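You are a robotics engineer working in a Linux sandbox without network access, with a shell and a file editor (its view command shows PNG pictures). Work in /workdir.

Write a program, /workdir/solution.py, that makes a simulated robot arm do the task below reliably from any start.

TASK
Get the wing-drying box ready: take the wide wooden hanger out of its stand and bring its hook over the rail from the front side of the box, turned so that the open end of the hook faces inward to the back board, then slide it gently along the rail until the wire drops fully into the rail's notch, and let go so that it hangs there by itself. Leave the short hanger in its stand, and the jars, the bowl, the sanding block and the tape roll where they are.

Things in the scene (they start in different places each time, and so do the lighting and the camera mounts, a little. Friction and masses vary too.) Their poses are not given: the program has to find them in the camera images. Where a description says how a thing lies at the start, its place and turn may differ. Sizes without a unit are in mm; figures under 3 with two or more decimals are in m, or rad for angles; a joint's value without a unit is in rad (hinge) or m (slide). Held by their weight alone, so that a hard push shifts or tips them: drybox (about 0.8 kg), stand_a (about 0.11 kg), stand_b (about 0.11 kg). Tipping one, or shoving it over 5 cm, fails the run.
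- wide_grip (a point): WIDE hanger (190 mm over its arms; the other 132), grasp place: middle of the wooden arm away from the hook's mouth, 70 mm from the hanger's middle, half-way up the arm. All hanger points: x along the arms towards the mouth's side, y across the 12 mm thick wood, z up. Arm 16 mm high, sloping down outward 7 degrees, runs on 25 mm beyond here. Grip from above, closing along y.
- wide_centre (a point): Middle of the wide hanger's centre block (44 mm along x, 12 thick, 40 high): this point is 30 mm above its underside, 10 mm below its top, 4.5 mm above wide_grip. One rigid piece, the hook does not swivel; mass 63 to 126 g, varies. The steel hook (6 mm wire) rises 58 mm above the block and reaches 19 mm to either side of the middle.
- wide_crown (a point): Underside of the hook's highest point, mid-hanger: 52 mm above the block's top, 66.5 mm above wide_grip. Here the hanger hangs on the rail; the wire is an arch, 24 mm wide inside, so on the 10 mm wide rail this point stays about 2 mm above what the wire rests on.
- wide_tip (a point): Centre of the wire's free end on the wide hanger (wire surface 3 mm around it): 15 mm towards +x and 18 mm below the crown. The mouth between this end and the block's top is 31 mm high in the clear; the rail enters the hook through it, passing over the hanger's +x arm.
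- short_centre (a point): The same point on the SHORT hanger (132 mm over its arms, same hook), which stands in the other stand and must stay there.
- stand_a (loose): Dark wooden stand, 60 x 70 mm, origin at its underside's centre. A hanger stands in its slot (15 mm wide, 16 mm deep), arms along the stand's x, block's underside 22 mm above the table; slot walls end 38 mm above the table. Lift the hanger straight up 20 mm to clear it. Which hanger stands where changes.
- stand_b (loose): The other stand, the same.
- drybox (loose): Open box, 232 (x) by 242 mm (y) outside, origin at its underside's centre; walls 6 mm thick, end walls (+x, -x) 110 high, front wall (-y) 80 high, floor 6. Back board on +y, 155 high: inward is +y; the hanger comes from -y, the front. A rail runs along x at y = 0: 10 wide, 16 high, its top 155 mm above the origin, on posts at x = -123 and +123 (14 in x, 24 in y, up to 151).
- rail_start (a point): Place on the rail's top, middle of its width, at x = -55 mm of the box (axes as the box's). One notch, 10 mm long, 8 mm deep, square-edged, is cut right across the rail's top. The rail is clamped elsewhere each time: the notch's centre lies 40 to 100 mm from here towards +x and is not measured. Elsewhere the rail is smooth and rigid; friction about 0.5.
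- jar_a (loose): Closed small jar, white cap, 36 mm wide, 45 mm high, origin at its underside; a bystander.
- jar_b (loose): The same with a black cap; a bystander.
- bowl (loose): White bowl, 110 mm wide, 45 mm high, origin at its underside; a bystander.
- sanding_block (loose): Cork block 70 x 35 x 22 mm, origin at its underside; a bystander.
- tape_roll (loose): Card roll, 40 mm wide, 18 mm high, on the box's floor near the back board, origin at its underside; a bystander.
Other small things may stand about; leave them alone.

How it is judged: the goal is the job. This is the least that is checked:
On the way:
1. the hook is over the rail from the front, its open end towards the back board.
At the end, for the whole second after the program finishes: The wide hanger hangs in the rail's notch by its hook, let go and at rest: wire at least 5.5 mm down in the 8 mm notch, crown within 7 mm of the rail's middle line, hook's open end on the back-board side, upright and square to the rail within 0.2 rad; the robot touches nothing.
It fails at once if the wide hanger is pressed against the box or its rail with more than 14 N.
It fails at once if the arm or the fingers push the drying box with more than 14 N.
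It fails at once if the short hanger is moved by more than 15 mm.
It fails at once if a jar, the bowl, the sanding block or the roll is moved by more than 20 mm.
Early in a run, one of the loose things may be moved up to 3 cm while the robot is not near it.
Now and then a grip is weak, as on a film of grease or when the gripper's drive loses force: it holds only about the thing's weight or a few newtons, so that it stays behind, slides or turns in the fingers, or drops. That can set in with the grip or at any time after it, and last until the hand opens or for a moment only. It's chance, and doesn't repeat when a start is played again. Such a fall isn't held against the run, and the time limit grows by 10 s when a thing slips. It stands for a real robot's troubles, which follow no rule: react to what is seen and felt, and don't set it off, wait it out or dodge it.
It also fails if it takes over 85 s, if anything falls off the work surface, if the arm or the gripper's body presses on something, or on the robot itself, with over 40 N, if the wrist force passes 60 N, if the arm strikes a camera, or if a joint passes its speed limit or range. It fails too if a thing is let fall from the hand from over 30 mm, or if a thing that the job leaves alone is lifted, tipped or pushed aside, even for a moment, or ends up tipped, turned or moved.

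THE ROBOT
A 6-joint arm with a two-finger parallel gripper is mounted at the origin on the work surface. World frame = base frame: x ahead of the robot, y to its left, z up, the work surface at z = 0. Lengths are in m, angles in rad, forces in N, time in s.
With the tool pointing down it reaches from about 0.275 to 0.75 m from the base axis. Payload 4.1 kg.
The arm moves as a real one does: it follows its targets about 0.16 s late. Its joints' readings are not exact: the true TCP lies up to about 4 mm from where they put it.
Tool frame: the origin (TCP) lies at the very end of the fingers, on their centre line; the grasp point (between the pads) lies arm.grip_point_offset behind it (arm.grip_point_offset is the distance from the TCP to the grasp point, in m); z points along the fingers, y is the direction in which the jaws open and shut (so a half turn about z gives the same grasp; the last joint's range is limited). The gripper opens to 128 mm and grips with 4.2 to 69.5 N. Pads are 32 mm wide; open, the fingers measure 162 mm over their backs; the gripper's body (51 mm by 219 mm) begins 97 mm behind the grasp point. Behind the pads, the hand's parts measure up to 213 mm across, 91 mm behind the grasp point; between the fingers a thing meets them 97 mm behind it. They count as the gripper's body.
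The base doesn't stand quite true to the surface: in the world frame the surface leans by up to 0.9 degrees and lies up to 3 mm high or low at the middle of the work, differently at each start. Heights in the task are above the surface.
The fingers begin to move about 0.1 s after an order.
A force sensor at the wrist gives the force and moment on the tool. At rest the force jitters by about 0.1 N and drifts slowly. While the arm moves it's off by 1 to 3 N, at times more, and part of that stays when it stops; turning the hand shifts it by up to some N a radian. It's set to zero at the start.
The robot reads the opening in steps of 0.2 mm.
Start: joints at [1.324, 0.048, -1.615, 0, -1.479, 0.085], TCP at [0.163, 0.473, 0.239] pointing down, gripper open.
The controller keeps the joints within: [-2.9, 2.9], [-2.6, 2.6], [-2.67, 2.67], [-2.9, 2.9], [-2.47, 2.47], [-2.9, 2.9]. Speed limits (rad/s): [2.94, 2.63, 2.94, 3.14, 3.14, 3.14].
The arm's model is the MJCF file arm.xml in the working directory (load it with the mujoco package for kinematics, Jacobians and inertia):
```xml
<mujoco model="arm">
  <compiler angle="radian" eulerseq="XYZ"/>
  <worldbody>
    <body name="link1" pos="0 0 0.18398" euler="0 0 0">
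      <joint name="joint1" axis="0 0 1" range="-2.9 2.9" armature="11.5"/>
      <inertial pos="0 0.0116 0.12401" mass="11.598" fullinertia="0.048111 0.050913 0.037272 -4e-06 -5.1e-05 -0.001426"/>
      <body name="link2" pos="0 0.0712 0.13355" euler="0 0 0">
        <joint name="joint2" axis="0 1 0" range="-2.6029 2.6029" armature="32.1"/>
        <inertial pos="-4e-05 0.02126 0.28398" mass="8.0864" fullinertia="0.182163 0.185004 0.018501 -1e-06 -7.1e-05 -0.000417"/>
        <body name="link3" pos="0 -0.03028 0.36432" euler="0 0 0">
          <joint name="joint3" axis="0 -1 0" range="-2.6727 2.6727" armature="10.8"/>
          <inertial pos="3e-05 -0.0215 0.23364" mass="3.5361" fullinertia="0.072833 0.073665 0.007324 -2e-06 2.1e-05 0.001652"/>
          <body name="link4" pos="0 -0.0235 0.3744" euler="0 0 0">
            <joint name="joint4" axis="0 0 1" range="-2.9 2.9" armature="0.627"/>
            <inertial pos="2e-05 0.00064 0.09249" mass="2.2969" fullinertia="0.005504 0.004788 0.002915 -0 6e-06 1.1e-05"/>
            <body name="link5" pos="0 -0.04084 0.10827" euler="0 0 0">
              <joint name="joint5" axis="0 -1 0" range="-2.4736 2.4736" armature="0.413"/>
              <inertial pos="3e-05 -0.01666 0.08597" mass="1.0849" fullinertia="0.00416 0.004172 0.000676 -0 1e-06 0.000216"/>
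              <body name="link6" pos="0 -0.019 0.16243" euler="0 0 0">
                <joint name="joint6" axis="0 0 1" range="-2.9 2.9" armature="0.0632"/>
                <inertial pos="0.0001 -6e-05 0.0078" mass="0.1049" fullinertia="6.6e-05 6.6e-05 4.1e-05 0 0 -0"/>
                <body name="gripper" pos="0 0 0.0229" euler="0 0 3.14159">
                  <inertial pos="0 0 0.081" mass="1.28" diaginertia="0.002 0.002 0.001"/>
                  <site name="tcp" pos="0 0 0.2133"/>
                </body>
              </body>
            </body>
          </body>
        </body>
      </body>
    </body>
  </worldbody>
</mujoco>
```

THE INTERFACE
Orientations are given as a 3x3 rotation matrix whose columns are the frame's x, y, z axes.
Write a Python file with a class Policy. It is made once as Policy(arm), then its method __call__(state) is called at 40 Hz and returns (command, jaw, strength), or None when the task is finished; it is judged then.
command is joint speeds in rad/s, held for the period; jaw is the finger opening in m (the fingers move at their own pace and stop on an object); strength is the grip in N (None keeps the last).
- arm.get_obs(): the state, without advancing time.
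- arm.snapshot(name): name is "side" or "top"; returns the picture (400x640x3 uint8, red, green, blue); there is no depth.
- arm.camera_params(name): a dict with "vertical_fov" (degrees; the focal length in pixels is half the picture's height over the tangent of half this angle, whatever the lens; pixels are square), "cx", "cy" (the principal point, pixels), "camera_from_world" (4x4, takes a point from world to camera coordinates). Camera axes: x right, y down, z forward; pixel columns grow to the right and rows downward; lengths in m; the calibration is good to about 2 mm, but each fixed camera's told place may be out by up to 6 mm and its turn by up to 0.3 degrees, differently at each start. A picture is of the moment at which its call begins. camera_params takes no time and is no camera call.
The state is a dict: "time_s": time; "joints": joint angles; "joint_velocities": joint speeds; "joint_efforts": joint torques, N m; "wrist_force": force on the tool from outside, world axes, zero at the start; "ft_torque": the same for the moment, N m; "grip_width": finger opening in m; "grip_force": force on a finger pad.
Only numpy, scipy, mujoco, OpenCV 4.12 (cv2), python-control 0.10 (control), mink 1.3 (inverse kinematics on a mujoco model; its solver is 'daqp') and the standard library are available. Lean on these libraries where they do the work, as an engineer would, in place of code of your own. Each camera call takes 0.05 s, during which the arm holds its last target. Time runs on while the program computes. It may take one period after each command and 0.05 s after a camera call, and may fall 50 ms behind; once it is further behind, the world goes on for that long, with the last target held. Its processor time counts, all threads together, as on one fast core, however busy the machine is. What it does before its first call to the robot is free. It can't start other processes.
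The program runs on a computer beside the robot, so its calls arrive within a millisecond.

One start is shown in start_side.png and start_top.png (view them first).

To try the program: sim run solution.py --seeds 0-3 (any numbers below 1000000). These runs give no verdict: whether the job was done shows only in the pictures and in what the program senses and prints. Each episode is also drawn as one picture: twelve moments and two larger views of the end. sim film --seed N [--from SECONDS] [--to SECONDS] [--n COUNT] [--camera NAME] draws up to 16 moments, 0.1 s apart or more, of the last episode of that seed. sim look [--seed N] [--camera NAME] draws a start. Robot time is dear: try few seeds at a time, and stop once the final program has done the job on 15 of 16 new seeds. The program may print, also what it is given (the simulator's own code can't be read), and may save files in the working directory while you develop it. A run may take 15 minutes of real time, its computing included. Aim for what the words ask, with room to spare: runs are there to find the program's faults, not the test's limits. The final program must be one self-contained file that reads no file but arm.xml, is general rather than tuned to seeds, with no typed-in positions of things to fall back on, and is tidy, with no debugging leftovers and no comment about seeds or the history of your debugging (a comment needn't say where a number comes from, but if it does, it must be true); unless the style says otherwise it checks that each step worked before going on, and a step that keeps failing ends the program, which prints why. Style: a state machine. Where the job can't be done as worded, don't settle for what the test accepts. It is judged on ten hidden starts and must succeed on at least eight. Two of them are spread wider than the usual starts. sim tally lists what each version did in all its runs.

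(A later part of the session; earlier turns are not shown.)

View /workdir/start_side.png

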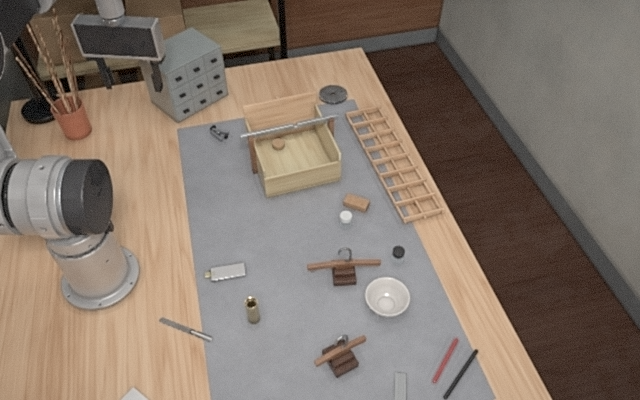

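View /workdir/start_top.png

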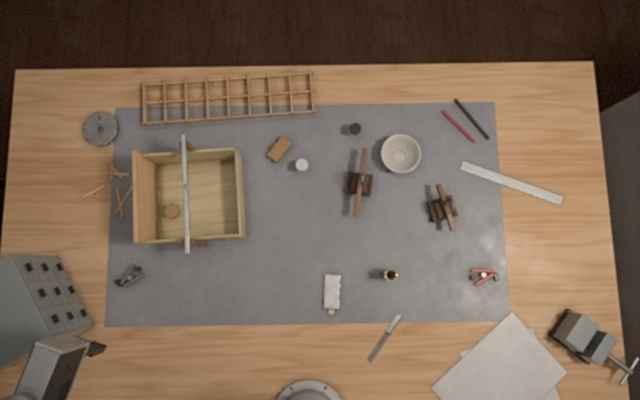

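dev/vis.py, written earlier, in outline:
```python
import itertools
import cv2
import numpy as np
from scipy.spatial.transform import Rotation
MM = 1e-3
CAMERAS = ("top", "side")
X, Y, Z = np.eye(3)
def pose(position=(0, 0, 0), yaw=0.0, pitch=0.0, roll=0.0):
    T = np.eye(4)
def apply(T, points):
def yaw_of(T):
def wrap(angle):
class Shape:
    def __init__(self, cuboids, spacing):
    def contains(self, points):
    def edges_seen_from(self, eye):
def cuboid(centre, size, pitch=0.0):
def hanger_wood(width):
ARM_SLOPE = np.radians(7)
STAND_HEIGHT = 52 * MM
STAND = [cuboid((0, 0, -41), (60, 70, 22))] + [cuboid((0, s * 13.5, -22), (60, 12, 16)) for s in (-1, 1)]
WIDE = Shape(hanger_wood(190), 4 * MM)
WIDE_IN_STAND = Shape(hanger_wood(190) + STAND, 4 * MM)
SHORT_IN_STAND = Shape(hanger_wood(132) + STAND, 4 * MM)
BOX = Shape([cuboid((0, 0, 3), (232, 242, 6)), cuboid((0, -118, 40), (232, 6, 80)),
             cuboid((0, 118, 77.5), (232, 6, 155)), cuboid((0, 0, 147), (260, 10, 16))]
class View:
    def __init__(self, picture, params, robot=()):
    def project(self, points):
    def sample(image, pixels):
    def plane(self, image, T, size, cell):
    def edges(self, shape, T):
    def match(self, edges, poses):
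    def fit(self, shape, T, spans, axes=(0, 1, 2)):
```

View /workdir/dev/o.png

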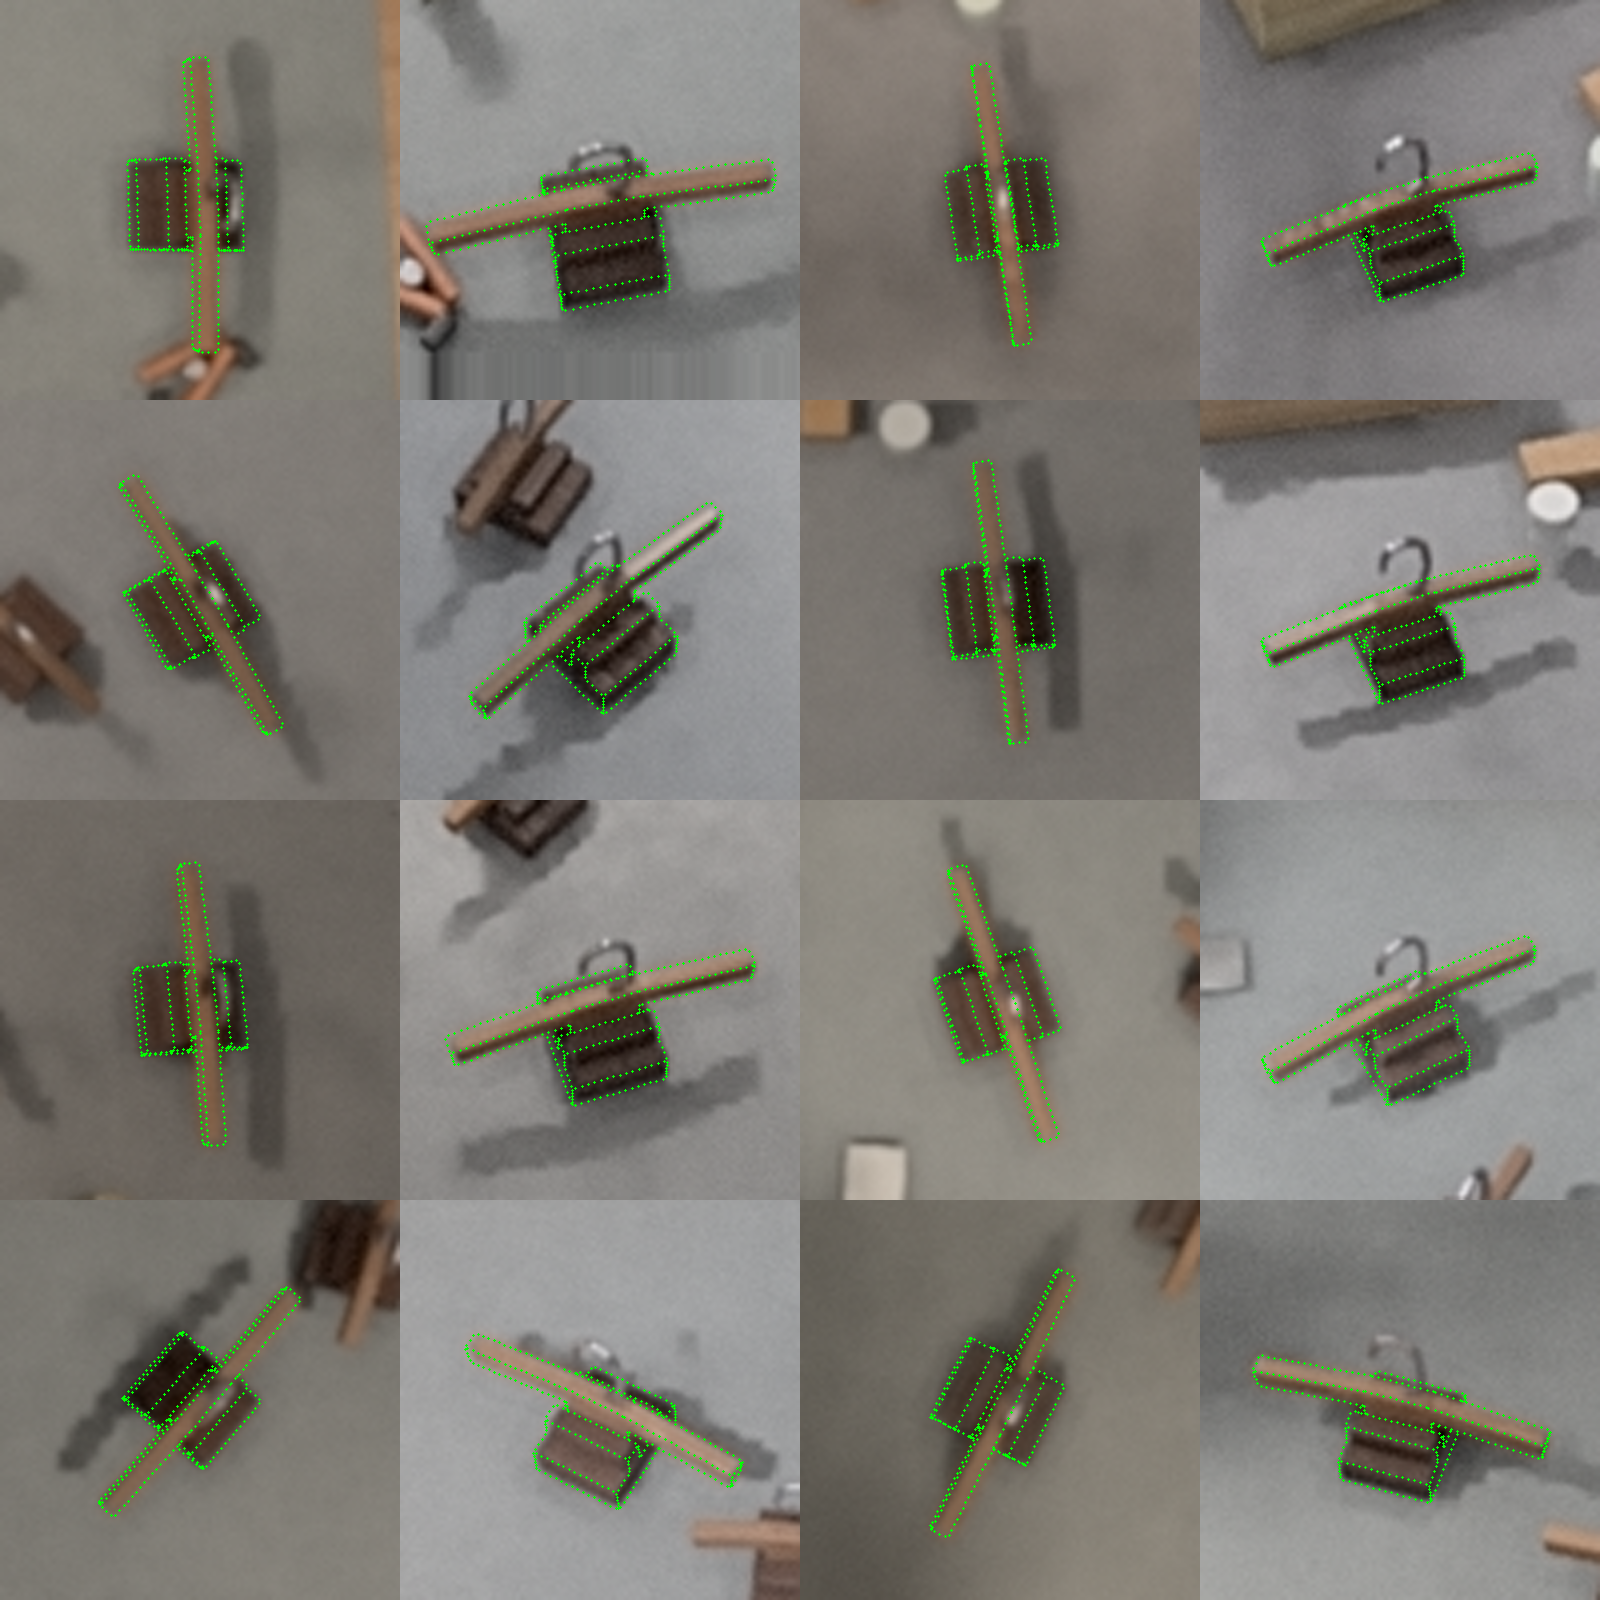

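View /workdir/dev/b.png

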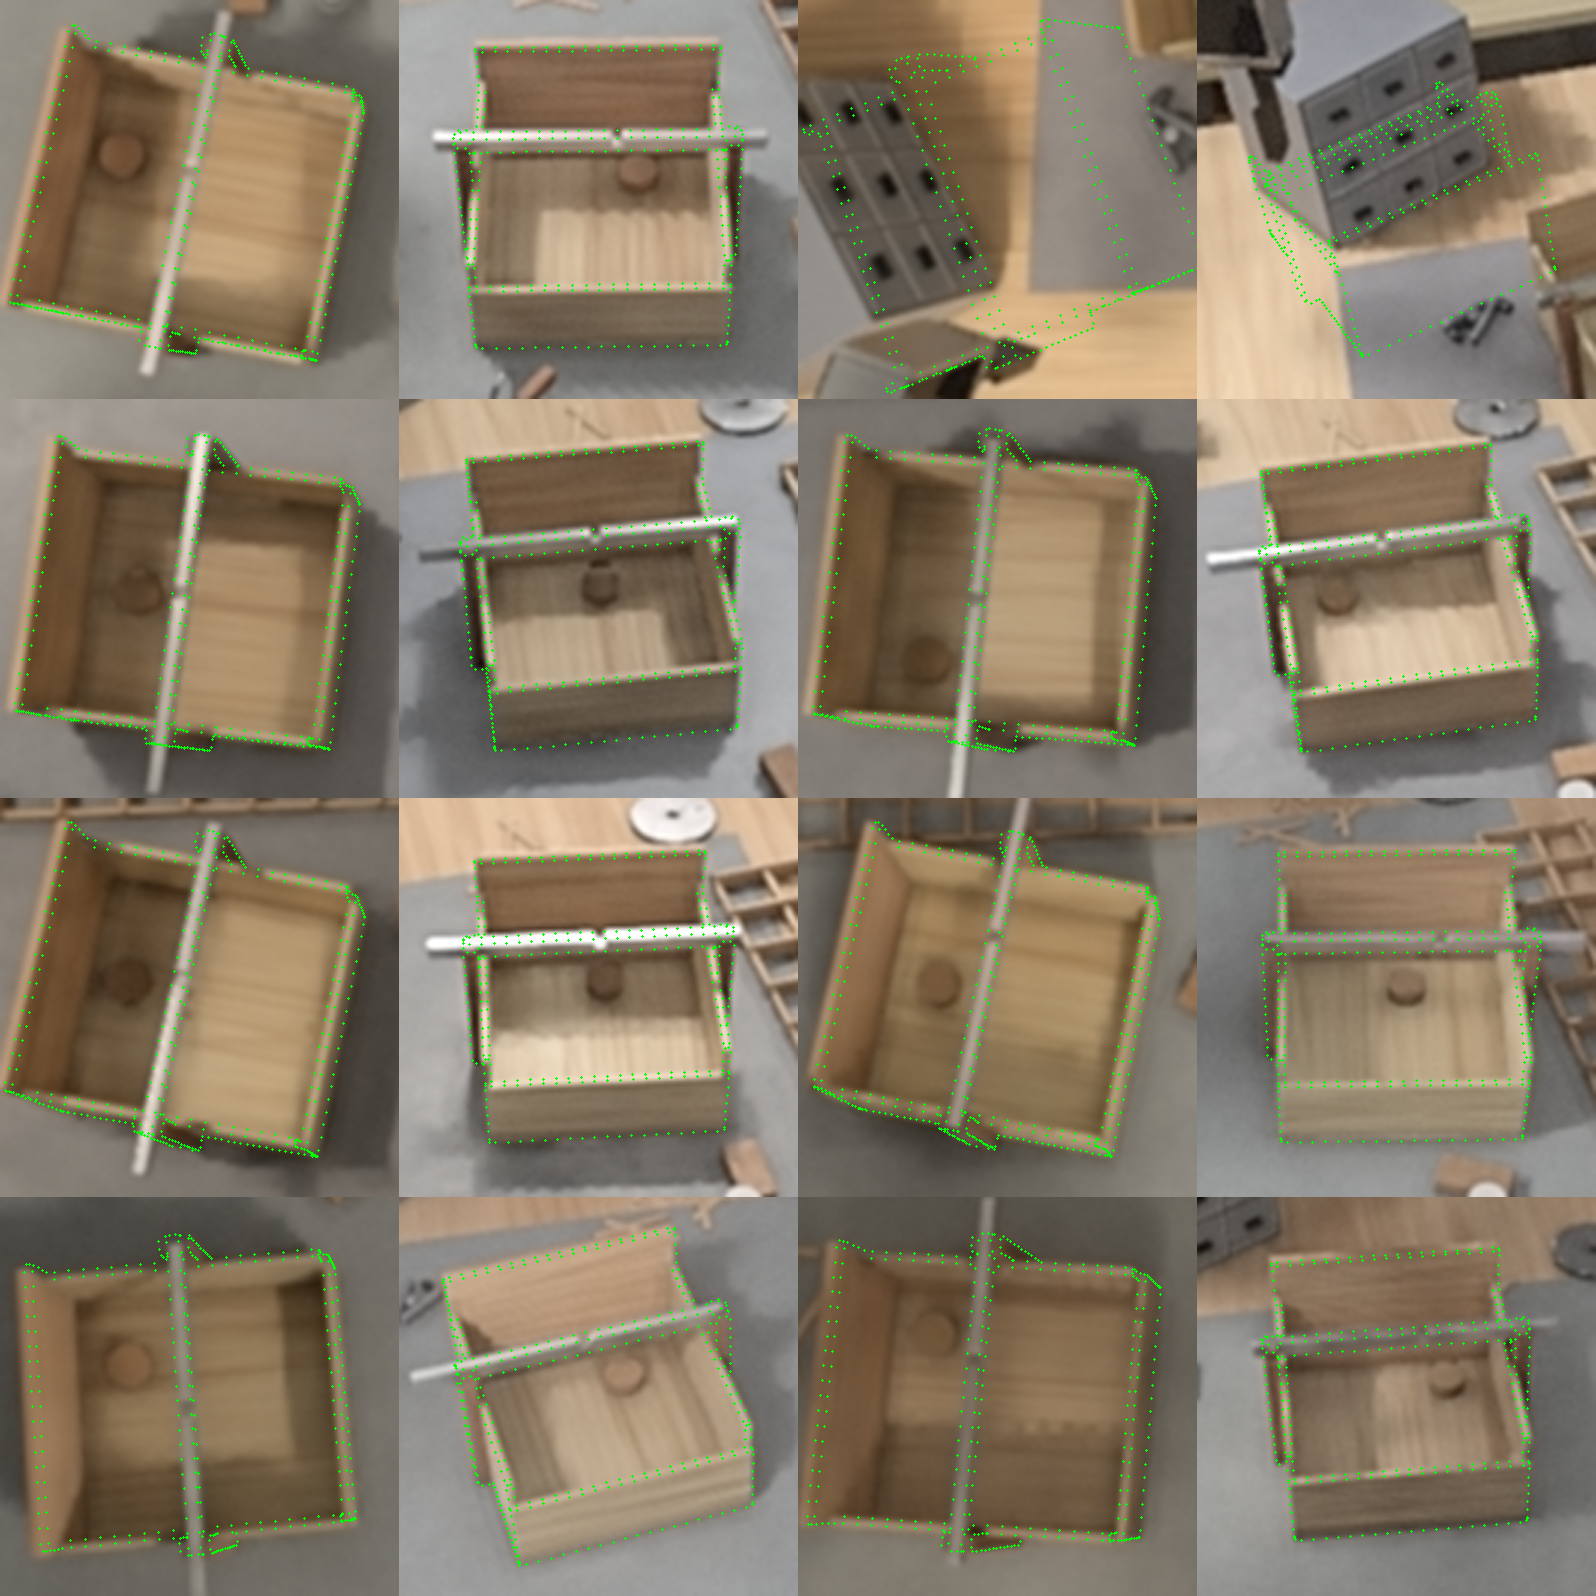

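```bash
cd /workdir; cat > dev/th.py <<'E'
import sys,pickle,glob,time
sys.path.insert(0,'dev')
from vis import *
O=[];S=[]
for f in sorted(glob.glob('data/cap*.pkl')):
    d=pickle.load(open(f,'rb'))
    ims={n:np.mean(d[n][:3],0) for n in CAMERAS}
    V={n:View(ims[n],d[n+'_p']) for n in CAMERAS}
    res=[]
    for T in V['top'].bars(.057,1,(45,58),4,True):
        T[2,3]=STAND_HEIGHT
        a=V['top'].fit(WIDE_IN_STAND,T,(.025,.005,.07));a2=V['side'].fit(WIDE_IN_STAND,a[0],(.015,.02,.03));res.append((a[1]+a2[1],a[0],a2[0]))
    _,a,b=max(res,key=lambda r:r[0])
    if b[0,0]>0:b=b@pose(yaw=np.pi)
    P=b@pose((0,0,.035),roll=-np.pi/2)
    o=V['side'].plane(ims['side'].astype('uint8'),P,300,.1/300);O.append(o);S.append(V['side'].plane(V['side'].brightness,P,300,.1/300))
    if '01' in f: w=np.hstack([cv2.normalize(V[n].warmth,None,0,255,cv2.NORM_MINMAX) for n in CAMERAS]);cv2.imwrite('dev/w.png',w);print(V['top'].warmth[160:170,175:195].round(2))
m=cv2.normalize(np.mean(S,0),None,0,255,cv2.NORM_MINMAX).astype('uint8');m=cv2.cvtColor(m,cv2.COLOR_GRAY2RGB);m[::30,::3]=255;m[::3,::30]=255
O+=[m,np.mean(O,0).astype('uint8')]
cv2.imwrite('dev/o.png',np.vstack([np.hstack(O[i:i+6]) for i in range(0,18,6)])[...,::-1])
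E
OMP_NUM_THREADS=1 python dev/th.py
```

View /workdir/dev/o.png

View /workdir/dev/w.png

```text
[[0.47 0.46 0.46 0.44 0.4  0.35 0.31 0.25 0.22 0.23 0.29 0.37 0.41 0.44
  0.47 0.49 0.51 0.51 0.52 0.51]
 [0.46 0.46 0.46 0.44 0.41 0.36 0.32 0.26 0.22 0.22 0.28 0.36 0.4  0.44
  0.47 0.49 0.51 0.52 0.52 0.51]
 [0.46 0.47 0.46 0.45 0.42 0.38 0.33 0.26 0.22 0.22 0.26 0.34 0.4  0.43
  0.46 0.48 0.49 0.5  0.5  0.5 ]
 [0.47 0.48 0.48 0.46 0.43 0.39 0.34 0.27 0.22 0.21 0.25 0.32 0.38 0.41
  0.43 0.45 0.46 0.47 0.47 0.47]
 [0.49 0.5  0.49 0.48 0.45 0.4  0.34 0.28 0.23 0.21 0.24 0.3  0.36 0.39
  0.41 0.42 0.44 0.45 0.46 0.46]
 [0.52 0.51 0.49 0.47 0.43 0.39 0.33 0.29 0.24 0.21 0.23 0.29 0.35 0.37
  0.4  0.42 0.43 0.45 0.45 0.46]
 [0.53 0.5  0.47 0.45 0.42 0.38 0.34 0.29 0.24 0.21 0.23 0.28 0.34 0.37
  0.39 0.42 0.44 0.45 0.46 0.47]
 [0.51 0.48 0.46 0.44 0.42 0.39 0.35 0.3  0.25 0.22 0.23 0.28 0.34 0.36
  0.39 0.42 0.44 0.46 0.46 0.47]
 [0.5  0.48 0.47 0.45 0.43 0.4  0.36 0.31 0.26 0.22 0.22 0.27 0.33 0.36
  0.39 0.42 0.44 0.46 0.47 0.47]
 [0.5  0.49 0.47 0.46 0.44 0.41 0.37 0.32 0.27 0.23 0.22 0.25 0.32 0.36
  0.39 0.42 0.44 0.45 0.46 0.45]]
[ WARN:0@0.644] global loadsave.cpp:1063 imwrite_ Unsupported depth image for selected encoder is fallbacked to CV_8U.
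```

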